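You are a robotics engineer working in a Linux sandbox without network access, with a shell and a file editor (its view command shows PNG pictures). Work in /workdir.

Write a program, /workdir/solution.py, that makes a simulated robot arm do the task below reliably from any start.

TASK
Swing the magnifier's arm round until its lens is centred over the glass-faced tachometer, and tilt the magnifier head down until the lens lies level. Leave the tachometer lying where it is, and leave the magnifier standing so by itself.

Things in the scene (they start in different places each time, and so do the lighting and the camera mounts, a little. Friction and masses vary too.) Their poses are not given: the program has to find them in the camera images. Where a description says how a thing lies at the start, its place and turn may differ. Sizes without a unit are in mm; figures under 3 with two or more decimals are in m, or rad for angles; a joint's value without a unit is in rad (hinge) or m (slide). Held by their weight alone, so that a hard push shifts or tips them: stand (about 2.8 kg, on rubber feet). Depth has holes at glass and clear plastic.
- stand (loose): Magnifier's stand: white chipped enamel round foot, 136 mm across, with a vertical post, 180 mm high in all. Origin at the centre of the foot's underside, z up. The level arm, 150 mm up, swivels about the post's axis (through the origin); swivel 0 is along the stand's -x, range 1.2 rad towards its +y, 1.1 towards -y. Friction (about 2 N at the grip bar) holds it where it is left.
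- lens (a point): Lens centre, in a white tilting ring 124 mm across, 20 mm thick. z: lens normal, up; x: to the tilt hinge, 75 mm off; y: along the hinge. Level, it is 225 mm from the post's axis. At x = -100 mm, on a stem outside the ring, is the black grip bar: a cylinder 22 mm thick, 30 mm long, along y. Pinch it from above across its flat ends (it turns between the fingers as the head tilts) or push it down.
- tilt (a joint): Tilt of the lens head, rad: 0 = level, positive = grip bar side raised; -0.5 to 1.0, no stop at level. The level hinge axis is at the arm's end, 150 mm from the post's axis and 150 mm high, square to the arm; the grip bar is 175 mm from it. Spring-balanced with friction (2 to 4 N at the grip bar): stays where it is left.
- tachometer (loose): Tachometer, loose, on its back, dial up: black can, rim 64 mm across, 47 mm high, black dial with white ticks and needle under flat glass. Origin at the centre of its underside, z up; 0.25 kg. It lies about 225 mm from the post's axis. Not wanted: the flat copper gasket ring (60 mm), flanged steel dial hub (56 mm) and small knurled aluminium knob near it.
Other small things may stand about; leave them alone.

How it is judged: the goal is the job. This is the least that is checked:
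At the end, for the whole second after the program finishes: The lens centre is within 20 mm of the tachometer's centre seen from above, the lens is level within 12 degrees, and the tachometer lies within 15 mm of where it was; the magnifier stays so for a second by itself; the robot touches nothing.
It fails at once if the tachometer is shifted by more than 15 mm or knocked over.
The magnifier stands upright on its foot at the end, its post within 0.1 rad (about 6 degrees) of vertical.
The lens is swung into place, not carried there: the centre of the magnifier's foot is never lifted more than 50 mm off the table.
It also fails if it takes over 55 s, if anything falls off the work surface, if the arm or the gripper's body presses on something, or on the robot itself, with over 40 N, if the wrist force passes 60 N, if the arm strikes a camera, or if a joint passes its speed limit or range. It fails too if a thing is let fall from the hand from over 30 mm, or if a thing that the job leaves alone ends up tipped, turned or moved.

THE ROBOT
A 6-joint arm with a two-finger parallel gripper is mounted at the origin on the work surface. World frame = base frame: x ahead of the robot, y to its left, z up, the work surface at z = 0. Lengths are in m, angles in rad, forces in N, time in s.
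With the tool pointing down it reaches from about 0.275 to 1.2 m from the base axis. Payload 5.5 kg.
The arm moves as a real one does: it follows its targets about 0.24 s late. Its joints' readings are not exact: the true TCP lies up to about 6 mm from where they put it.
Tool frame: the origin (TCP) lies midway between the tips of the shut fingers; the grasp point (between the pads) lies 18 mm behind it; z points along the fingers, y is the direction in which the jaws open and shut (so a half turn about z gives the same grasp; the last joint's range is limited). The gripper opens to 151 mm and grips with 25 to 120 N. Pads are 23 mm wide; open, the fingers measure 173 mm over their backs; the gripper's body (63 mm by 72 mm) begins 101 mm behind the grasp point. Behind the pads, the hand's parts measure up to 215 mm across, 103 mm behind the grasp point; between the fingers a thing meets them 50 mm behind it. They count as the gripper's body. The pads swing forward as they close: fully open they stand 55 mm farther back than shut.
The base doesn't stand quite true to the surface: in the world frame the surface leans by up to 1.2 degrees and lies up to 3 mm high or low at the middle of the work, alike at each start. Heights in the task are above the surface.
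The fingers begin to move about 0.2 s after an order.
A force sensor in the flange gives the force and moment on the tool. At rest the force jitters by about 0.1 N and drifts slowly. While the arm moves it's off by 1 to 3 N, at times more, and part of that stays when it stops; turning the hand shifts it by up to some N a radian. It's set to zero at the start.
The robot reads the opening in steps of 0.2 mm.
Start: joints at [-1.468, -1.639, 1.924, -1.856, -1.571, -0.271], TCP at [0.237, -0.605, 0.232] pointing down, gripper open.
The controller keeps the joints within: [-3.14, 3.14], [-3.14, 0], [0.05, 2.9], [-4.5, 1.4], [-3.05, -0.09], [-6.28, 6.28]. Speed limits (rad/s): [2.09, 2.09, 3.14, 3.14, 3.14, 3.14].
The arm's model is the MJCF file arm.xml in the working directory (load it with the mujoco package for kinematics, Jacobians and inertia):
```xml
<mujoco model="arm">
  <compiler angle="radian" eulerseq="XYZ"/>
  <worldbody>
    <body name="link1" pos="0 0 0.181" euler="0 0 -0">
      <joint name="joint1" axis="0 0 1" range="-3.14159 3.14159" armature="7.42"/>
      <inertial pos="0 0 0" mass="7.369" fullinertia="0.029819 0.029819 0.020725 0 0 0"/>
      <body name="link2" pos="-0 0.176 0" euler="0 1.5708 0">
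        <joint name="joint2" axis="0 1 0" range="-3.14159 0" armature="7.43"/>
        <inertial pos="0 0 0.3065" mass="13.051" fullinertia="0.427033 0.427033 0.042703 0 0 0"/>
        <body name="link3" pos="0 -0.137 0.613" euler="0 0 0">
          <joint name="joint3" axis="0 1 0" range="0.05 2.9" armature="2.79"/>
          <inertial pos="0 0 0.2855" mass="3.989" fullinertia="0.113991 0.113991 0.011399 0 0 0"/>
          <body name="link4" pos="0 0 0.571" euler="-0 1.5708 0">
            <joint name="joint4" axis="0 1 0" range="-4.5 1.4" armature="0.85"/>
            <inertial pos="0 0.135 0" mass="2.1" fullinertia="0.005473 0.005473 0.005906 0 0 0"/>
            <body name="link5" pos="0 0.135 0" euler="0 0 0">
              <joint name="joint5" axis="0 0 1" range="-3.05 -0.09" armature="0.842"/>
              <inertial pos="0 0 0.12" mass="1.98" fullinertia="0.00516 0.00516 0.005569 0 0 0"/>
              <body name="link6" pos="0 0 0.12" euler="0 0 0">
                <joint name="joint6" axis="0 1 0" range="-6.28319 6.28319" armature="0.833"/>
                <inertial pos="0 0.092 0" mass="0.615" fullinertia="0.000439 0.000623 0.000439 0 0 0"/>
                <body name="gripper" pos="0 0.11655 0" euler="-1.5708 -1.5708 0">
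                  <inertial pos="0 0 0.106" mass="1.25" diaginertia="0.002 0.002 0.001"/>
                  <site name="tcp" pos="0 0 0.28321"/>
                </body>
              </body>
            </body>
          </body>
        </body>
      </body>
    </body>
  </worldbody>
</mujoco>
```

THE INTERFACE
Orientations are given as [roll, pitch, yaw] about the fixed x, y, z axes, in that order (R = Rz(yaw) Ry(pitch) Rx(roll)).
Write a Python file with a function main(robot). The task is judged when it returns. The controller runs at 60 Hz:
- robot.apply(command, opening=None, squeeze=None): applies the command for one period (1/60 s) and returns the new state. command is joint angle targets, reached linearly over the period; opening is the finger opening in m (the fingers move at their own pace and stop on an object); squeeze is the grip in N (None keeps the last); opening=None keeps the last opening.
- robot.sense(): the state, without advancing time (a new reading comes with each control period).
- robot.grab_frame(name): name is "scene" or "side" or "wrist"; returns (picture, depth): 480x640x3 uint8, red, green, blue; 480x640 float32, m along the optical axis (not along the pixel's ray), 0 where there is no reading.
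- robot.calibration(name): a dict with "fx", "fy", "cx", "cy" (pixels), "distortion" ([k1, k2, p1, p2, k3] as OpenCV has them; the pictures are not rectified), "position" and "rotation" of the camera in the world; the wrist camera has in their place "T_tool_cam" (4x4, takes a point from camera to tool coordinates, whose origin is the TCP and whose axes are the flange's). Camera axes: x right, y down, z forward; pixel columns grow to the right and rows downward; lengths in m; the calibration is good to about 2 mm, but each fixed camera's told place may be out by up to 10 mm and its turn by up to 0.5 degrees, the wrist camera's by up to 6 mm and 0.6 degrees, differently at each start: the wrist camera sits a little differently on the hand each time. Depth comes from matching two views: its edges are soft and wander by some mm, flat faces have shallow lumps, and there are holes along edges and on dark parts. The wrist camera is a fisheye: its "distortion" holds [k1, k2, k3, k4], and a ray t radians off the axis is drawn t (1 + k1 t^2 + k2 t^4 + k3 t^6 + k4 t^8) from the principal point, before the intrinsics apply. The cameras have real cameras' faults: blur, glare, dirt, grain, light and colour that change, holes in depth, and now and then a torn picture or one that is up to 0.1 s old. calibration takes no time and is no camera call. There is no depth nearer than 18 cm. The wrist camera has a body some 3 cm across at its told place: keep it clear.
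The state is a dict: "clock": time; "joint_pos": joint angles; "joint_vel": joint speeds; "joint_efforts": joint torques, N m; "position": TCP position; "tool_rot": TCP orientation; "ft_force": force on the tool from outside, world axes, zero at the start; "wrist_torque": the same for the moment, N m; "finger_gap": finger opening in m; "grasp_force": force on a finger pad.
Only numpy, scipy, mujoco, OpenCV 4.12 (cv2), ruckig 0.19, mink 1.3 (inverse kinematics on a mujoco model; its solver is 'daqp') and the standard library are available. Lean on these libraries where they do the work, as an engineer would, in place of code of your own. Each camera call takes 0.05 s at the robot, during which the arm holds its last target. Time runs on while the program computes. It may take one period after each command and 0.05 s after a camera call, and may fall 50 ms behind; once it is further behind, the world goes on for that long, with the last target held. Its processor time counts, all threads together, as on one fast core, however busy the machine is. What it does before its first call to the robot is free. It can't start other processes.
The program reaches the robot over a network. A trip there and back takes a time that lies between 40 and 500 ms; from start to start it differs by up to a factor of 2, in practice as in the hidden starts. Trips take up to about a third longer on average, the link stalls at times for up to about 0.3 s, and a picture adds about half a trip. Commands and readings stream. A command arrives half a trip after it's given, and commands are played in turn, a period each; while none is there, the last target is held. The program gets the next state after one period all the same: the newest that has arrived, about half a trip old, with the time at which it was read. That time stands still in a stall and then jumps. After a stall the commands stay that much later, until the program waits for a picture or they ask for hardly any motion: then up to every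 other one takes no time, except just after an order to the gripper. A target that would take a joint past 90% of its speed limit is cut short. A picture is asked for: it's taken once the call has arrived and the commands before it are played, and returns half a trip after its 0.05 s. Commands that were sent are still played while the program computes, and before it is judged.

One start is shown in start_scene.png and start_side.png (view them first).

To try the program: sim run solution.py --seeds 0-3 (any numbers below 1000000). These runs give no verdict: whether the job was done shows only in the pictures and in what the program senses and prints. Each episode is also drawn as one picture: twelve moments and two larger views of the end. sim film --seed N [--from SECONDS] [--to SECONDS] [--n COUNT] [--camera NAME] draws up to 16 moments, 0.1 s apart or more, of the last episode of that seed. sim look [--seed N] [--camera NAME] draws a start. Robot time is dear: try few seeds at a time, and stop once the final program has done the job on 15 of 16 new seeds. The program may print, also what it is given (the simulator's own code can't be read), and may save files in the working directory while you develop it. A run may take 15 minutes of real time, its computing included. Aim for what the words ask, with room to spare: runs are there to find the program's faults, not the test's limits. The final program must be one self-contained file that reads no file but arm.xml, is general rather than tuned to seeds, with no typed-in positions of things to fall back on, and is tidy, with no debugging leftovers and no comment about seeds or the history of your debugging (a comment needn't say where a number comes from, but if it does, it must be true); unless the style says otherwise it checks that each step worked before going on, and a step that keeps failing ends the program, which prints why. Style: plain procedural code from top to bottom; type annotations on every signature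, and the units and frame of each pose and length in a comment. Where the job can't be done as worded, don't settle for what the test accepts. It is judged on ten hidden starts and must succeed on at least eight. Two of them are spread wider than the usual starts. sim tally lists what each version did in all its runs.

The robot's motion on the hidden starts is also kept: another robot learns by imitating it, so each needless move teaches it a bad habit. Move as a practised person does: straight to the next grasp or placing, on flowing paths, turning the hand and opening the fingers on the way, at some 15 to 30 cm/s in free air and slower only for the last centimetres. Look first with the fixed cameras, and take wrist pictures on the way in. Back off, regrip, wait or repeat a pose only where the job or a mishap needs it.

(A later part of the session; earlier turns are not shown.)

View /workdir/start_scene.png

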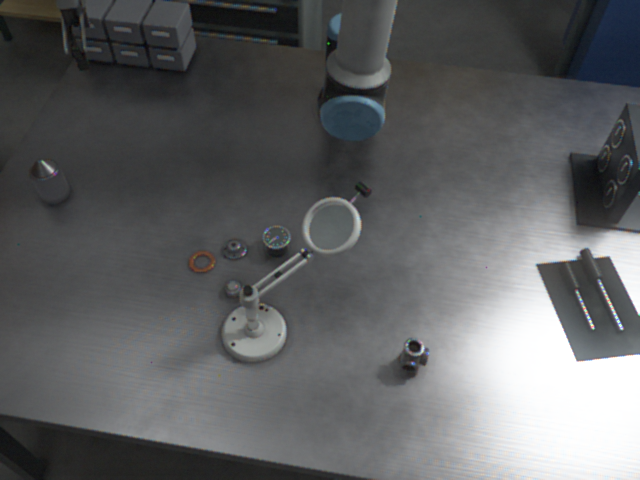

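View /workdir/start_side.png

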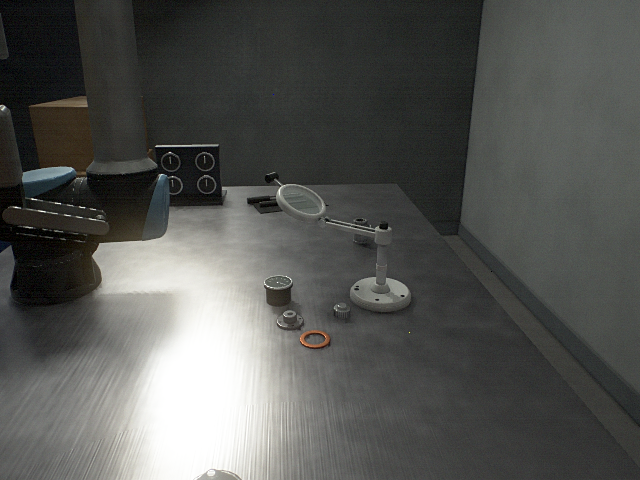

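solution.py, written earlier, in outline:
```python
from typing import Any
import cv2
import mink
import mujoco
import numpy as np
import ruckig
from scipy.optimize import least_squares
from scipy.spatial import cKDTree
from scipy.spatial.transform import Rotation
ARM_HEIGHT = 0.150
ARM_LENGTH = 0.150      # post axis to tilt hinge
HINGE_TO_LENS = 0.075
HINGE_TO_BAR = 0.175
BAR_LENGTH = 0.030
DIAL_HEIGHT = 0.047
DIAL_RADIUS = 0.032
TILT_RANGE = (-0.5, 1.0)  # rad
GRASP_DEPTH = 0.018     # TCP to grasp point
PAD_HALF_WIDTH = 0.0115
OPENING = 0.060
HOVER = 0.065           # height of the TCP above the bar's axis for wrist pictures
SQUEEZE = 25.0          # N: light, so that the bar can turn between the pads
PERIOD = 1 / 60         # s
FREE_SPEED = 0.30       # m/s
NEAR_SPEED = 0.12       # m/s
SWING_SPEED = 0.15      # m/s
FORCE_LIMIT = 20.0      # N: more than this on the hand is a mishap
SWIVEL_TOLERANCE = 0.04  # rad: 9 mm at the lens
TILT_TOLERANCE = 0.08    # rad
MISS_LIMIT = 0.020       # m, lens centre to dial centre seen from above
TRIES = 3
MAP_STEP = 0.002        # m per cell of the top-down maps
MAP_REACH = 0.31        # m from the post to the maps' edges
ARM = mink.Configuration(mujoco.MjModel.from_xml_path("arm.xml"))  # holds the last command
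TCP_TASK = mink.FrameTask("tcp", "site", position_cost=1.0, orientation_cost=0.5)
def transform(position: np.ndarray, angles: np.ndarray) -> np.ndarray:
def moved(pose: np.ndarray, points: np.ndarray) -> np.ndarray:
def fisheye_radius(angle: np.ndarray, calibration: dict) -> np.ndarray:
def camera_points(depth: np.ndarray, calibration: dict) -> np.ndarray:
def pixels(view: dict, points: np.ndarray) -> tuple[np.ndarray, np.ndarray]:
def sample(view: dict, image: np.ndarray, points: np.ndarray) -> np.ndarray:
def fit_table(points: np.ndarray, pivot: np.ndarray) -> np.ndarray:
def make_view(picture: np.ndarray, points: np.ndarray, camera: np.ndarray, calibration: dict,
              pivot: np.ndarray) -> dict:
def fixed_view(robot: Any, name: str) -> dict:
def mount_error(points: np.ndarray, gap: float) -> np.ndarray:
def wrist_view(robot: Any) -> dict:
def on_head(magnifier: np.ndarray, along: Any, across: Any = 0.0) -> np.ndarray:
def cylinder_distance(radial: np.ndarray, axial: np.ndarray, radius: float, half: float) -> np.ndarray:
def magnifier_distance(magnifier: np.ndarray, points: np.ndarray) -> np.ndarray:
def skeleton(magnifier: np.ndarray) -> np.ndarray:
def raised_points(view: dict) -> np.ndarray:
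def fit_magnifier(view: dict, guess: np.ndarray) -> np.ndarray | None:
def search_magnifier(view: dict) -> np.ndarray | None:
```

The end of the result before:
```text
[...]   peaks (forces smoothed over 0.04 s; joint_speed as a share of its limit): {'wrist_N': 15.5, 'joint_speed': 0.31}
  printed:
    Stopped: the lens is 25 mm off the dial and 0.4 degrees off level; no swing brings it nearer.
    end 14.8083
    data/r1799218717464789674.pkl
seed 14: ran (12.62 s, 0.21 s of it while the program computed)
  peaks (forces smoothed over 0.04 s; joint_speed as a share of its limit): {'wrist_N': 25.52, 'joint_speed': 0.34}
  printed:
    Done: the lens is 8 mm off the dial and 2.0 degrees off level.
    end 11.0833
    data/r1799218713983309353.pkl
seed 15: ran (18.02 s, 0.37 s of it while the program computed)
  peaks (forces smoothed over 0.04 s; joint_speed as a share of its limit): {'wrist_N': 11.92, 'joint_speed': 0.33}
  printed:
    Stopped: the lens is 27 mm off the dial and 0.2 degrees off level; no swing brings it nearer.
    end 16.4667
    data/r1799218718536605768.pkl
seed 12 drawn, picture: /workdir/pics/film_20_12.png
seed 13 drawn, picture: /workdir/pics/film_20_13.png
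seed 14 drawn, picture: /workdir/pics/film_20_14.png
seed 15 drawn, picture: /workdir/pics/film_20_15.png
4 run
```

```bash
cd /workdir; cat > an.py <<'E'
import sys,pickle,numpy as np,cv2
import solution as S
np.set_printoptions(precision=4,suppress=True,linewidth=200)
class F:
    def __init__(s,f): s.f=f
    def calibration(s,n): return s.f[3]
    def grab_frame(s,n): return s.f[1]
    def sense(s): return s.f[2]
def trace(d,step=15):
    for q,o,st in d['log'][200::step]:
        R=S.transform(st['position'],st['tool_rot'])[:3,:3]
        print(round(st['clock'],2),st['position'].round(3),round(st['tool_rot'][2],2),'F',(R.T@st['ft_force']).round(1),'T',(R.T@st['wrist_torque']).round(2),round(st['finger_gap'],4),round(st['grasp_force'],1))
if __name__=='__main__':
    d=pickle.load(open(sys.argv[1],'rb'));trace(d)
    for f in d['frames']:
        if f[0]!='wrist': print(f[0],S.search_magnifier(S.fixed_view(F(f),f[0])))
    cv2.imwrite('m.png',np.hstack([f[1][0][...,::-1] for f in d['frames'] if f[0]=='wrist']))
E
python an.py data/r1799218720477027226.pkl;python an.py data/r1799218713983309353.pkl
```

View /workdir/pics/film_20_12.png

```text
3.71 [0.552 0.061 0.384] -0.97 F [ 0.1  0.8 -0.5] T [ 0.04 -0.01  0.01] 0.06 0.0
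3.95 [0.581 0.122 0.374] -0.95 F [-0.9 -0.6 -0.9] T [ 0.19 -0.09  0.01] 0.06 0.0
4.2 [0.598 0.159 0.35 ] -0.94 F [-1.1 -0.1  0.3] T [ 0.22 -0.1   0.02] 0.06 0.0
4.76 [0.602 0.168 0.334] -0.94 F [-0.7  0.6 -0.4] T [ 0.03  0.01 -0.01] 0.06 0.0
5.01 [0.602 0.169 0.328] -0.94 F [-0.4  0.4 -1.1] T [ 0.06 -0.    0.  ] 0.06 0.0
5.26 [0.604 0.17  0.304] -0.95 F [ 0.4  0.  -1. ] T [0.05 0.   0.01] 0.06 0.0
5.51 [0.604 0.171 0.276] -0.95 F [-0.1  0.5 -0.3] T [0.03 0.   0.02] 0.06 0.0
5.77 [0.605 0.171 0.26 ] -0.95 F [-0.6  0.7  0.1] T [ 0.02  0.02 -0.01] 0.06 0.0
6.02 [0.605 0.171 0.257] -0.95 F [ 0.2  1.8 -0.9] T [-0.45  0.13 -0.  ] 0.0324 0.3
6.27 [0.605 0.172 0.257] -0.95 F [-3.4  1.  -6.2] T [-0.63 -1.27  0.23] 0.0289 27.3
6.51 [0.6   0.169 0.256] -0.93 F [-1.9  0.  -6.8] T [ 0.09 -0.86  0.24] 0.0289 27.4
6.76 [0.581 0.159 0.251] -0.85 F [ -6.2  -2.8 -13.3] T [ 0.9 -2.  -0.2] 0.0289 28.1
7.01 [0.555 0.142 0.243] -0.75 F [ -5.   -3.5 -10.4] T [ 1.3  -1.62 -0.43] 0.0289 28.7
7.26 [0.53  0.121 0.235] -0.64 F [-4.5 -2.1 -8.9] T [ 1.42 -1.18 -0.54] 0.0289 30.9
7.51 [0.508 0.097 0.226] -0.53 F [-1.1 -3.2 -7.9] T [ 1.57 -0.63 -0.58] 0.0289 33.6
7.76 [0.49  0.071 0.217] -0.42 F [-1.5 -3.5 -7.9] T [ 1.8  -0.34 -0.71] 0.0289 36.7
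8.01 [0.474 0.042 0.208] -0.31 F [-0.3 -2.9 -6.9] T [ 1.94 -0.16 -0.77] 0.0289 39.8
8.27 [0.462 0.011 0.198] -0.21 F [ 0.2 -2.8 -6.8] T [ 2.11 -0.03 -0.87] 0.0291 43.0
8.51 [ 0.454 -0.02   0.189] -0.1 F [-0.7 -3.4 -7.2] T [ 2.15 -0.23 -0.91] 0.0291 45.8
8.76 [ 0.449 -0.052  0.18 ] -0.0 F [-0.8 -3.3 -7.1] T [ 2.26 -0.34 -0.99] 0.0291 48.4
9.02 [ 0.449 -0.086  0.17 ] 0.11 F [-0.6 -3.  -7.2] T [ 2.25 -0.17 -1.01] 0.0291 50.6
9.26 [ 0.452 -0.117  0.161] 0.2 F [-0.6 -3.  -5.7] T [ 2.37  0.12 -1.08] 0.0291 52.4
9.51 [ 0.459 -0.149  0.152] 0.31 F [ 0.6 -2.6 -4.5] T [ 2.23  0.51 -1.  ] 0.0291 53.7
9.77 [ 0.47  -0.181  0.142] 0.41 F [ 0.9 -2.3 -3.9] T [ 2.28  0.69 -1.01] 0.0291 55.0
10.01 [ 0.482 -0.207  0.134] 0.5 F [ 2.3 -2.  -3.6] T [ 2.07  1.12 -0.97] 0.0291 55.8
10.27 [ 0.489 -0.219  0.13 ] 0.54 F [ 3.6 -2.3 -2.4] T [ 2.08  1.41 -0.92] 0.0291 56.0
10.52 [ 0.49  -0.221  0.129] 0.55 F [ 0.5  1.3 -0. ] T [ 0.04 -0.1   0.05] 0.0381 0.0
10.76 [ 0.49  -0.222  0.129] 0.55 F [ 0.8  1.5 -0.3] T [ 0.06 -0.05  0.04] 0.06 0.0
11.01 [ 0.489 -0.222  0.137] 0.55 F [1.1 1.8 1.1] T [ 0.05 -0.06  0.04] 0.06 0.0
11.26 [ 0.489 -0.223  0.168] 0.55 F [0.7 1.8 0.6] T [ 0.05 -0.08  0.06] 0.06 0.0
11.51 [ 0.489 -0.223  0.2  ] 0.55 F [ 0.8  1.9 -0.6] T [ 0.07 -0.09  0.06] 0.06 0.0
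11.94 [ 0.489 -0.223  0.212] 0.55 F [ 1.1  1.5 -0.4] T [ 0.06 -0.08  0.05] 0.06 0.0
12.18 [ 0.489 -0.222  0.214] 0.55 F [0.5 2.2 0.9] T [ 0.06 -0.12  0.05] 0.06 0.0
12.43 [ 0.494 -0.217  0.228] 0.57 F [-0.2  1.8  0.8] T [ 0.05 -0.12  0.04] 0.06 0.0
12.68 [ 0.508 -0.205  0.247] 0.61 F [ 0.5  1.2 -0.1] T [ 0.04 -0.09  0.03] 0.06 0.0
12.88 [ 0.522 -0.192  0.251] 0.65 F [ 1.   1.3 -1.9] T [0.07 0.03 0.03] 0.06 0.0
13.18 [ 0.534 -0.18   0.233] 0.68 F [ 1.2  1.9 -0.1] T [0.08 0.   0.05] 0.06 0.0
13.44 [ 0.536 -0.178  0.22 ] 0.69 F [ 0.9  1.7 -0.3] T [ 0.08 -0.02  0.05] 0.06 0.0
13.68 [ 0.536 -0.178  0.218] 0.69 F [ 0.3  1.7 -0.4] T [ 0.08 -0.01  0.04] 0.0311 0.0
13.93 [ 0.536 -0.178  0.218] 0.69 F [-2.6  0.3 -5.9] T [ 0.7  -1.33  0.06] 0.0289 27.4
14.18 [ 0.535 -0.18   0.214] 0.69 F [-4.1 -0.1 -8.6] T [ 0.87 -1.57 -0.08] 0.0289 27.7
14.43 [ 0.533 -0.19   0.191] 0.71 F [-4.5  0.3 -7.2] T [ 0.82 -1.97 -0.08] 0.0289 27.9
14.69 [ 0.533 -0.201  0.158] 0.74 F [-3.1 -0.  -4.8] T [ 0.65 -1.27 -0.07] 0.0289 27.9
14.93 [ 0.535 -0.205  0.141] 0.75 F [-0.9  0.6 -4.2] T [ 0.5  -0.24 -0.06] 0.0289 27.9
15.18 [ 0.535 -0.206  0.137] 0.75 F [ 0.6  1.5 -0. ] T [ 0.07 -0.01  0.03] 0.0339 0.0
15.43 [ 0.535 -0.206  0.136] 0.75 F [ 0.3  1.7 -0.1] T [ 0.07 -0.03  0.05] 0.06 0.0
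15.68 [ 0.535 -0.206  0.142] 0.75 F [0.9 2.2 0.9] T [ 0.06 -0.05  0.07] 0.06 0.0
15.93 [ 0.535 -0.206  0.17 ] 0.75 F [0.5 1.8 0.4] T [ 0.02 -0.03  0.04] 0.06 0.0
16.18 [ 0.535 -0.206  0.204] 0.75 F [ 1.5  1.8 -0.4] T [ 0.05 -0.05  0.07] 0.06 0.0
side [ 0.753  -0.0405  2.2112  0.7687]
scene [ 0.7656 -0.0512  2.2025  0.7907]
side [0.7588 0.036  3.9069 0.0186]
scene [0.7759 0.0245 3.8927 0.0061]
3.67 [0.471 0.059 0.315] -0.7 F [-0.7 -0.5  1.2] T [0.02 0.01 0.  ] 0.06 0.0
4.13 [0.472 0.062 0.31 ] -0.7 F [-0.3 -0.  -0.4] T [-0.01  0.01  0.01] 0.06 0.0
4.38 [0.474 0.061 0.304] -0.71 F [-1.  -0.7 -0. ] T [-0.02 -0.    0.01] 0.06 0.0
4.63 [0.48  0.06  0.282] -0.72 F [-0.6  0.2 -0.3] T [-0.01  0.03 -0.01] 0.06 0.0
4.88 [0.482 0.059 0.254] -0.72 F [-0.1 -0.6  0.6] T [-0.02  0.    0.  ] 0.06 0.0
5.13 [0.483 0.059 0.24 ] -0.72 F [ 0.1 -0.5 -0. ] T [-0.02 -0.01 -0.  ] 0.06 0.0
5.38 [0.483 0.059 0.237] -0.72 F [-3.3  6.1 -0.2] T [-1.6  -1.01  0.03] 0.0311 0.8
5.63 [0.483 0.059 0.237] -0.72 F [-4.6  0.8 -6.4] T [-0.64 -1.97  0.23] 0.0291 27.7
5.88 [0.479 0.055 0.236] -0.7 F [-7.9 -2.5 -9.8] T [ 0.36 -2.69  0.36] 0.0291 28.1
6.13 [0.462 0.039 0.231] -0.62 F [-14.5  -3.5 -15.5] T [ 0.64 -5.19  0.17] 0.0291 29.0
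6.38 [0.441 0.015 0.224] -0.52 F [-18.   -2.9 -16.3] T [ 0.62 -6.7   0.15] 0.0291 29.3
6.63 [ 0.423 -0.013  0.216] -0.41 F [-13.1  -3.4 -12.2] T [ 0.58 -4.72  0.14] 0.0291 29.0
6.88 [ 0.409 -0.042  0.208] -0.3 F [-12.   -2.5 -10.6] T [ 0.53 -4.35  0.16] 0.0291 29.0
7.13 [ 0.397 -0.073  0.2  ] -0.19 F [-10.8  -2.6 -10.2] T [ 0.52 -3.99  0.18] 0.0291 29.0
7.38 [ 0.39  -0.104  0.193] -0.09 F [-9.9 -2.9 -8.9] T [ 0.47 -3.59  0.19] 0.0291 29.0
7.62 [ 0.386 -0.137  0.185] 0.01 F [-8.8 -3.1 -7.5] T [ 0.45 -3.07  0.2 ] 0.0291 29.0
7.88 [ 0.386 -0.167  0.178] 0.11 F [-2.9 -3.1 -6.5] T [ 0.47 -0.98  0.1 ] 0.0291 28.7
8.13 [ 0.389 -0.196  0.171] 0.2 F [-0.9 -3.2 -5.1] T [ 0.58 -0.53 -0.05] 0.0291 28.5
8.38 [ 0.396 -0.228  0.164] 0.3 F [-1.3 -2.7 -4.9] T [ 0.8  -0.32 -0.24] 0.0291 28.5
8.63 [ 0.406 -0.259  0.156] 0.4 F [-1.5 -3.3 -4.2] T [ 1.18 -0.21 -0.45] 0.0291 29.2
8.88 [ 0.42  -0.289  0.148] 0.51 F [-0.4 -3.4 -4.8] T [ 1.44 -0.17 -0.57] 0.0291 31.1
9.13 [ 0.437 -0.318  0.14 ] 0.61 F [ 0.  -3.8 -4.3] T [ 1.64 -0.16 -0.65] 0.0291 33.9
9.38 [ 0.454 -0.342  0.133] 0.7 F [-0.8 -3.7 -4.2] T [ 1.79 -0.15 -0.79] 0.0291 36.8
9.63 [ 0.463 -0.351  0.13 ] 0.74 F [-0.2 -4.  -6.2] T [ 1.99 -0.08 -0.81] 0.0291 38.0
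9.88 [ 0.464 -0.353  0.129] 0.75 F [ 0.8 -0.5  0.4] T [-0.   -0.04  0.03] 0.0474 0.0
10.13 [ 0.464 -0.353  0.13 ] 0.75 F [ 0.7 -0.5  0.6] T [-0.   -0.05  0.02] 0.06 0.0
10.38 [ 0.464 -0.353  0.143] 0.75 F [ 0.6 -0.1  2.1] T [-0.   -0.04  0.02] 0.06 0.0
10.63 [ 0.464 -0.354  0.178] 0.75 F [ 1.1 -0.3  0.3] T [-0.01 -0.04  0.03] 0.06 0.0
10.88 [ 0.464 -0.354  0.204] 0.75 F [ 2.  -0.3 -0.3] T [ 0.01 -0.05  0.03] 0.06 0.0
side [ 0.6926 -0.1275  2.4254  0.6485]
scene [ 0.6958 -0.1222  2.4416  0.625 ]
side [ 0.684  -0.1074  3.9581  0.0361]
scene [ 0.6847 -0.101   3.9518  0.0373]
```

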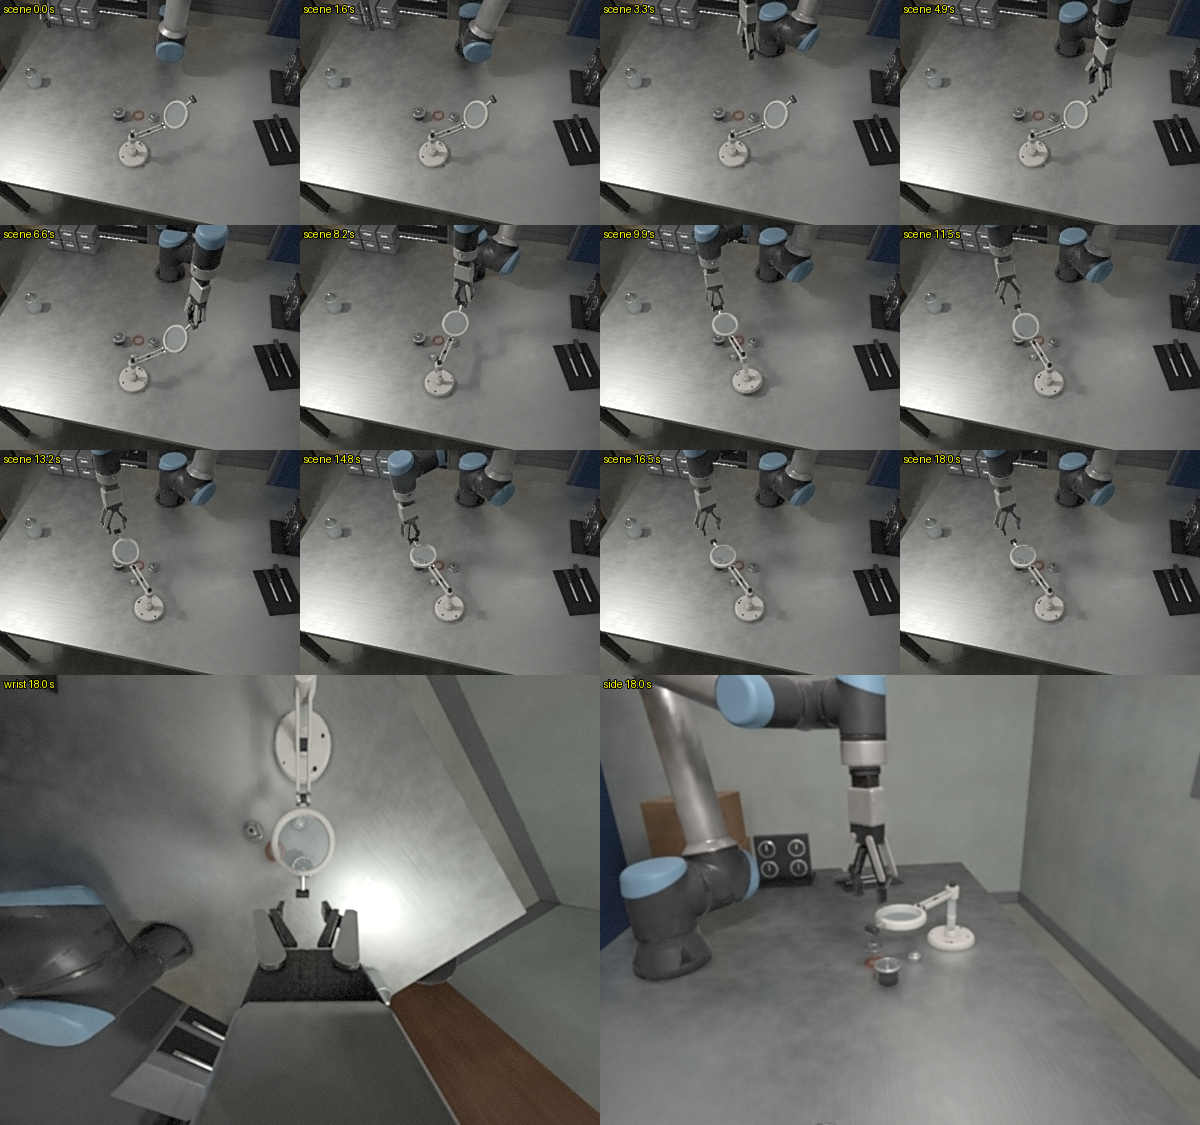

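```bash
cd /workdir; cat > an2.py <<'E'
from an import *
def fk(q):
    S.ARM.update(q);return S.ARM.get_transform_frame_to_world('tcp','site').as_matrix()
for fn in sys.argv[1:]:
    d=pickle.load(open(fn,'rb'));fr=d['frames'];m=S.search_magnifier(S.fixed_view(F(fr[1]),'scene'))
    v=S.wrist_view(F(fr[2]));m=S.fit_magnifier(v,m);Ti=np.linalg.inv(v['table']);print(m)
    L=d['log'];i0=next(i for i,l in enumerate(L) if l[1]==0)
    def co(T):
        p=S.moved(Ti@T,np.array([0,0,-.018]));r=np.hypot(*(p[:2]-m[:2]))-.15;z=p[2]-.15
        return np.hypot(r,z)*1e3-175,np.arctan2(z,r),np.arctan2(p[1]-m[1],p[0]-m[0])
    for q,o,st in L[i0:i0+150:5]:
        T=S.transform(st['position'],st['tool_rot']);e,t,h=co(T);Fo=T[:3,:3].T@st['ft_force'];M=T[:3,:3].T@st['wrist_torque']
        print(f"{st['clock']:.2f} cmd {co(fk(q))[0]:.1f} {co(fk(q))[1]:.3f} act {e:.2f} {t:.3f} {h:.3f} Frad {-Fo[0]*np.cos(t)-Fo[2]*np.sin(t):.1f} Ftan {Fo[0]*np.sin(t)-Fo[2]*np.cos(t):.1f} Fy {Fo[1]:.1f} M",(M-np.cross([0,0,.265],Fo)).round(2),st['finger_gap'])
E
python an2.py data/r1799218720477027226.pkl data/r1799218713983309353.pkl data/r1799218718536605768.pkl; sim film --seed 12 --from 6 --to 11 --n 12 --camera side
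```

```text
[ 0.764  -0.0542  2.1908  0.7662]
5.59 cmd -0.0 0.766 act 8.51 0.814 2.191 Frad -0.6 Ftan -0.1 Fy 0.6 M [ 0.15 -0.07  0.  ] 0.060024
5.67 cmd -0.0 0.766 act 4.71 0.793 2.191 Frad -0.5 Ftan -0.9 Fy 1.0 M [0.26 0.07 0.  ] 0.060024
5.77 cmd -0.0 0.766 act 2.32 0.780 2.191 Frad 0.4 Ftan -0.5 Fy 0.7 M [ 0.22  0.19 -0.01] 0.060024
5.84 cmd -0.0 0.766 act 1.28 0.774 2.191 Frad -0.0 Ftan 0.5 Fy 0.5 M [ 0.17 -0.1   0.01] 0.059475
5.92 cmd -0.0 0.766 act 0.65 0.770 2.191 Frad 0.3 Ftan 0.3 Fy 0.3 M [0.11 0.01 0.  ] 0.047031
6.02 cmd -0.0 0.766 act 0.31 0.768 2.191 Frad 0.5 Ftan 0.8 Fy 1.8 M [ 0.02  0.08 -0.  ] 0.032391
6.09 cmd -0.0 0.766 act 0.37 0.768 2.190 Frad 5.5 Ftan 2.0 Fy 1.2 M [-0.33 -0.33  0.21] 0.028914000000000002
6.17 cmd -0.0 0.764 act 0.35 0.767 2.190 Frad 6.6 Ftan 2.1 Fy 1.0 M [-0.43 -0.34  0.22] 0.028914000000000002
6.27 cmd -0.0 0.758 act 0.35 0.767 2.190 Frad 6.7 Ftan 2.1 Fy 1.0 M [-0.36 -0.38  0.23] 0.028914000000000002
6.34 cmd -0.0 0.746 act 0.35 0.767 2.191 Frad 6.1 Ftan 2.2 Fy -0.5 M [-0.11 -0.38  0.29] 0.028914000000000002
6.42 cmd -0.0 0.729 act 0.35 0.765 2.196 Frad 5.7 Ftan 2.7 Fy -0.9 M [-0.18 -0.55  0.31] 0.028914000000000002
6.51 cmd -0.0 0.710 act 0.32 0.760 2.207 Frad 6.1 Ftan 3.6 Fy 0.0 M [ 0.09 -0.35  0.24] 0.028914000000000002
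6.60 cmd -0.0 0.691 act 0.30 0.750 2.229 Frad 9.7 Ftan 4.5 Fy -1.7 M [-0.   -0.32  0.06] 0.028914000000000002
6.68 cmd -0.0 0.672 act 0.39 0.738 2.256 Frad 13.1 Ftan 5.3 Fy -1.9 M [ 0.27 -0.32 -0.1 ] 0.028914000000000002
6.76 cmd -0.0 0.653 act 0.38 0.724 2.285 Frad 13.5 Ftan 5.9 Fy -2.8 M [ 0.17 -0.36 -0.2 ] 0.028914000000000002
6.84 cmd -0.0 0.634 act 0.26 0.707 2.320 Frad 11.3 Ftan 4.4 Fy -3.4 M [ 0.09 -0.41 -0.28] 0.028914000000000002
6.92 cmd -0.0 0.615 act 0.12 0.690 2.356 Frad 11.3 Ftan 5.1 Fy -3.9 M [ 0.13 -0.29 -0.38] 0.028914000000000002
7.01 cmd -0.0 0.597 act -0.00 0.671 2.392 Frad 10.4 Ftan 5.0 Fy -3.5 M [ 0.37 -0.3  -0.43] 0.028914000000000002
7.09 cmd -0.0 0.578 act -0.11 0.653 2.429 Frad 8.7 Ftan 6.0 Fy -3.8 M [ 0.37 -0.64 -0.44] 0.028914000000000002
7.17 cmd -0.0 0.560 act -0.22 0.634 2.466 Frad 9.4 Ftan 4.1 Fy -2.2 M [ 0.8   0.05 -0.51] 0.028914000000000002
7.26 cmd -0.0 0.541 act -0.32 0.615 2.503 Frad 8.8 Ftan 4.6 Fy -2.1 M [ 0.87  0.02 -0.54] 0.028914000000000002
7.34 cmd -0.0 0.523 act -0.41 0.596 2.540 Frad 6.3 Ftan 6.0 Fy -2.6 M [ 0.8  -0.43 -0.54] 0.028914000000000002
7.42 cmd -0.0 0.505 act -0.50 0.578 2.576 Frad 6.3 Ftan 6.6 Fy -2.7 M [ 0.83 -0.29 -0.57] 0.028914000000000002
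7.51 cmd -0.0 0.486 act -0.57 0.559 2.612 Frad 5.1 Ftan 6.1 Fy -3.2 M [ 0.72 -0.33 -0.58] 0.028914000000000002
7.60 cmd -0.0 0.468 act -0.65 0.539 2.652 Frad 5.6 Ftan 6.9 Fy -3.1 M [ 0.79 -0.19 -0.61] 0.028914000000000002
7.67 cmd -0.0 0.450 act -0.71 0.522 2.684 Frad 4.6 Ftan 5.3 Fy -2.8 M [ 0.93  0.01 -0.65] 0.028914000000000002
7.76 cmd -0.0 0.432 act -0.78 0.504 2.720 Frad 5.1 Ftan 6.2 Fy -3.5 M [ 0.88  0.05 -0.71] 0.028914000000000002
7.84 cmd -0.0 0.414 act -0.84 0.486 2.756 Frad 4.3 Ftan 5.8 Fy -3.0 M [ 1.04 -0.13 -0.72] 0.028914000000000002
7.92 cmd -0.0 0.396 act -0.90 0.467 2.791 Frad 4.8 Ftan 6.8 Fy -3.2 M [ 1.06  0.07 -0.77] 0.028914000000000002
8.01 cmd -0.0 0.378 act -0.96 0.449 2.827 Frad 3.3 Ftan 6.0 Fy -2.9 M [ 1.18 -0.08 -0.77] 0.028914000000000002
[ 0.7002 -0.1337  2.4193  0.6367]
4.97 cmd -0.0 0.637 act 6.57 0.683 2.420 Frad 0.1 Ftan -0.9 Fy 0.0 M [ 0.    0.18 -0.  ] 0.060024
5.05 cmd -0.0 0.637 act 3.59 0.662 2.420 Frad -0.2 Ftan -0.2 Fy -0.1 M [-0.05 -0.03 -0.  ] 0.060024
5.13 cmd -0.0 0.637 act 1.89 0.650 2.420 Frad -0.1 Ftan 0.1 Fy -0.5 M [-0.16 -0.03 -0.  ] 0.060024
5.22 cmd -0.0 0.637 act 0.97 0.643 2.419 Frad -0.7 Ftan 0.2 Fy -0.3 M [-0.11 -0.18  0.  ] 0.057462
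5.30 cmd -0.0 0.637 act 0.50 0.640 2.419 Frad -0.4 Ftan -0.4 Fy -0.6 M [-0.19 -0.03  0.01] 0.044286
5.38 cmd -0.0 0.637 act 0.26 0.638 2.419 Frad 2.8 Ftan -1.8 Fy 6.1 M [ 0.03 -0.14  0.03] 0.03111
5.47 cmd -0.0 0.637 act 0.29 0.638 2.419 Frad 6.7 Ftan 2.6 Fy 1.0 M [-0.41 -0.68  0.22] 0.029097
5.54 cmd -0.0 0.635 act 0.27 0.638 2.419 Frad 7.3 Ftan 2.5 Fy 1.3 M [-0.4  -0.75  0.22] 0.029097
5.63 cmd -0.0 0.630 act 0.24 0.638 2.419 Frad 7.6 Ftan 2.4 Fy 0.8 M [-0.43 -0.74  0.23] 0.029097
5.72 cmd -0.0 0.620 act 0.24 0.637 2.421 Frad 7.3 Ftan 2.8 Fy -1.3 M [-0.09 -0.76  0.32] 0.029097
5.80 cmd -0.0 0.606 act 0.25 0.635 2.426 Frad 8.9 Ftan 3.5 Fy -1.8 M [-0.13 -0.74  0.35] 0.029097
5.88 cmd -0.0 0.590 act 0.26 0.630 2.439 Frad 12.1 Ftan 3.2 Fy -2.5 M [-0.31 -0.6   0.36] 0.029097
5.97 cmd -0.0 0.574 act 0.24 0.622 2.460 Frad 16.2 Ftan 5.2 Fy -2.7 M [-0.33 -0.9   0.34] 0.029097
6.05 cmd -0.0 0.558 act 0.19 0.611 2.488 Frad 18.1 Ftan 5.6 Fy -2.5 M [-0.07 -1.33  0.21] 0.029097
6.13 cmd -0.0 0.543 act 0.14 0.598 2.520 Frad 20.7 Ftan 4.7 Fy -3.5 M [-0.29 -1.35  0.17] 0.029097
6.22 cmd -0.0 0.527 act 0.10 0.583 2.554 Frad 22.4 Ftan 5.3 Fy -3.4 M [-0.25 -1.68  0.14] 0.029097
6.30 cmd -0.0 0.511 act 0.06 0.567 2.589 Frad 23.7 Ftan 4.5 Fy -2.6 M [-0.04 -1.69  0.14] 0.029097
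6.38 cmd -0.0 0.496 act 0.03 0.551 2.625 Frad 23.9 Ftan 4.4 Fy -2.9 M [-0.14 -1.91  0.15] 0.029097
6.47 cmd -0.0 0.480 act -0.04 0.535 2.661 Frad 19.5 Ftan 4.8 Fy -3.0 M [-0.21 -1.21  0.13] 0.029097
6.55 cmd -0.0 0.465 act -0.26 0.521 2.698 Frad 17.9 Ftan 5.3 Fy -3.3 M [-0.28 -1.38  0.14] 0.029097
6.63 cmd -0.0 0.449 act -0.32 0.505 2.734 Frad 17.3 Ftan 4.3 Fy -3.4 M [-0.34 -1.25  0.14] 0.029097
6.72 cmd -0.0 0.434 act -0.36 0.489 2.770 Frad 17.0 Ftan 4.0 Fy -2.6 M [-0.15 -1.12  0.14] 0.029097
6.80 cmd -0.0 0.418 act -0.42 0.473 2.806 Frad 15.1 Ftan 4.5 Fy -2.1 M [ 0.01 -1.43  0.16] 0.029097
6.88 cmd -0.0 0.403 act -0.44 0.457 2.841 Frad 15.5 Ftan 4.2 Fy -2.5 M [-0.14 -1.16  0.16] 0.029097
6.97 cmd -0.0 0.388 act -0.47 0.442 2.877 Frad 15.7 Ftan 4.9 Fy -3.2 M [-0.31 -1.02  0.17] 0.029097
7.05 cmd -0.0 0.372 act -0.50 0.426 2.913 Frad 14.8 Ftan 4.3 Fy -2.1 M [-0.05 -1.02  0.17] 0.029097
7.13 cmd -0.0 0.357 act -0.53 0.411 2.948 Frad 14.0 Ftan 5.1 Fy -2.6 M [-0.18 -1.12  0.18] 0.029097
7.22 cmd -0.0 0.342 act -0.57 0.395 2.983 Frad 13.4 Ftan 5.3 Fy -2.5 M [-0.17 -1.1   0.19] 0.029097
7.30 cmd -0.0 0.327 act -0.59 0.380 3.019 Frad 13.5 Ftan 5.4 Fy -2.1 M [-0.06 -0.9   0.18] 0.029097
7.38 cmd -0.0 0.312 act -0.60 0.366 3.050 Frad 12.4 Ftan 4.8 Fy -2.9 M [-0.3  -0.97  0.19] 0.029097
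[0.735  0.0524 1.9531 0.6168]
5.99 cmd 0.0 0.617 act 6.05 0.661 1.954 Frad 0.6 Ftan -0.6 Fy 0.2 M [ 0.05  0.28 -0.  ] 0.060024
6.08 cmd 0.0 0.617 act 3.24 0.641 1.954 Frad 0.8 Ftan -0.1 Fy 0.4 M [0.12 0.24 0.01] 0.060024
6.15 cmd 0.0 0.617 act 1.79 0.630 1.954 Frad 1.0 Ftan 0.6 Fy -0.1 M [-0.01  0.19  0.01] 0.060024
6.24 cmd 0.0 0.617 act 0.85 0.623 1.953 Frad 1.3 Ftan 0.8 Fy -0.0 M [-0.01  0.21 -0.01] 0.057462
6.33 cmd 0.0 0.617 act 0.43 0.620 1.953 Frad 1.0 Ftan 0.6 Fy 0.2 M [ 0.05  0.18 -0.01] 0.044286
6.41 cmd 0.0 0.617 act 0.24 0.618 1.953 Frad 2.0 Ftan 0.8 Fy 2.8 M [-0.18  0.12  0.01] 0.03111
6.49 cmd -0.0 0.617 act 0.36 0.618 1.953 Frad 4.8 Ftan 2.5 Fy 1.7 M [-0.26 -0.12  0.24] 0.028914000000000002
6.57 cmd -0.0 0.615 act 0.35 0.618 1.953 Frad 5.1 Ftan 2.3 Fy 1.4 M [-0.35 -0.06  0.26] 0.028914000000000002
6.57 cmd -0.0 0.609 act 0.35 0.618 1.953 Frad 5.1 Ftan 2.3 Fy 1.4 M [-0.35 -0.06  0.26] 0.028914000000000002
6.57 cmd -0.0 0.599 act 0.35 0.618 1.953 Frad 5.1 Ftan 2.3 Fy 1.4 M [-0.35 -0.06  0.26] 0.028914000000000002
6.57 cmd -0.0 0.585 act 0.35 0.618 1.953 Frad 5.1 Ftan 2.3 Fy 1.4 M [-0.35 -0.06  0.26] 0.028914000000000002
6.91 cmd -0.0 0.570 act 0.37 0.617 1.955 Frad 5.1 Ftan 2.7 Fy -1.0 M [-0.19 -0.04  0.33] 0.028914000000000002
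6.99 cmd -0.0 0.555 act 0.38 0.617 1.956 Frad 5.4 Ftan 2.9 Fy -1.0 M [-0.14 -0.1   0.35] 0.028914000000000002
7.08 cmd -0.0 0.540 act 0.40 0.615 1.962 Frad 5.7 Ftan 4.1 Fy -1.3 M [-0.21 -0.32  0.34] 0.028914000000000002
7.15 cmd -0.0 0.525 act 0.39 0.611 1.973 Frad 5.7 Ftan 3.6 Fy -1.5 M [-0.21 -0.17  0.28] 0.028914000000000002
7.23 cmd -0.0 0.510 act 0.33 0.603 1.993 Frad 7.1 Ftan 4.9 Fy -1.6 M [-0.13 -0.07  0.15] 0.028914000000000002
7.33 cmd -0.0 0.495 act 0.45 0.592 2.023 Frad 9.7 Ftan 5.1 Fy -2.3 M [ 0.03 -0.08 -0.01] 0.028914000000000002
7.41 cmd -0.0 0.480 act 0.50 0.580 2.054 Frad 10.7 Ftan 4.8 Fy -3.0 M [-0.02 -0.11 -0.11] 0.028914000000000002
7.49 cmd -0.0 0.466 act 0.47 0.567 2.088 Frad 11.2 Ftan 5.2 Fy -3.2 M [ 0.   -0.17 -0.14] 0.028914000000000002
7.58 cmd -0.0 0.451 act 0.40 0.553 2.124 Frad 11.4 Ftan 4.7 Fy -2.5 M [ 0.21 -0.11 -0.17] 0.028914000000000002
7.66 cmd -0.0 0.436 act 0.31 0.538 2.160 Frad 11.6 Ftan 4.6 Fy -2.0 M [ 0.37  0.03 -0.18] 0.028914000000000002
7.74 cmd -0.0 0.422 act 0.22 0.524 2.196 Frad 10.8 Ftan 4.6 Fy -1.8 M [ 0.47 -0.1  -0.19] 0.028914000000000002
7.83 cmd -0.0 0.407 act 0.12 0.509 2.232 Frad 10.2 Ftan 4.7 Fy -2.6 M [ 0.27 -0.17 -0.21] 0.028914000000000002
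7.90 cmd -0.0 0.392 act 0.04 0.496 2.264 Frad 10.0 Ftan 5.4 Fy -2.4 M [ 0.34 -0.18 -0.23] 0.028914000000000002
7.98 cmd -0.0 0.378 act -0.05 0.481 2.300 Frad 9.9 Ftan 3.9 Fy -2.7 M [ 0.32  0.11 -0.26] 0.028914000000000002
8.07 cmd -0.0 0.363 act -0.15 0.465 2.340 Frad 10.4 Ftan 4.4 Fy -2.8 M [ 0.34  0.32 -0.29] 0.028914000000000002
8.15 cmd -0.0 0.349 act -0.23 0.451 2.372 Frad 10.3 Ftan 4.9 Fy -2.2 M [ 0.54  0.38 -0.31] 0.028914000000000002
8.24 cmd -0.0 0.335 act -0.32 0.435 2.412 Frad 9.2 Ftan 4.4 Fy -3.1 M [ 0.34  0.32 -0.36] 0.028914000000000002
8.32 cmd -0.0 0.320 act -0.40 0.421 2.447 Frad 9.3 Ftan 3.6 Fy -2.3 M [ 0.62  0.54 -0.36] 0.028914000000000002
8.41 cmd -0.0 0.306 act -0.48 0.406 2.483 Frad 8.5 Ftan 4.0 Fy -2.5 M [ 0.63  0.56 -0.43] 0.028914000000000002
picture: /workdir/pics/part_0_12.png
```

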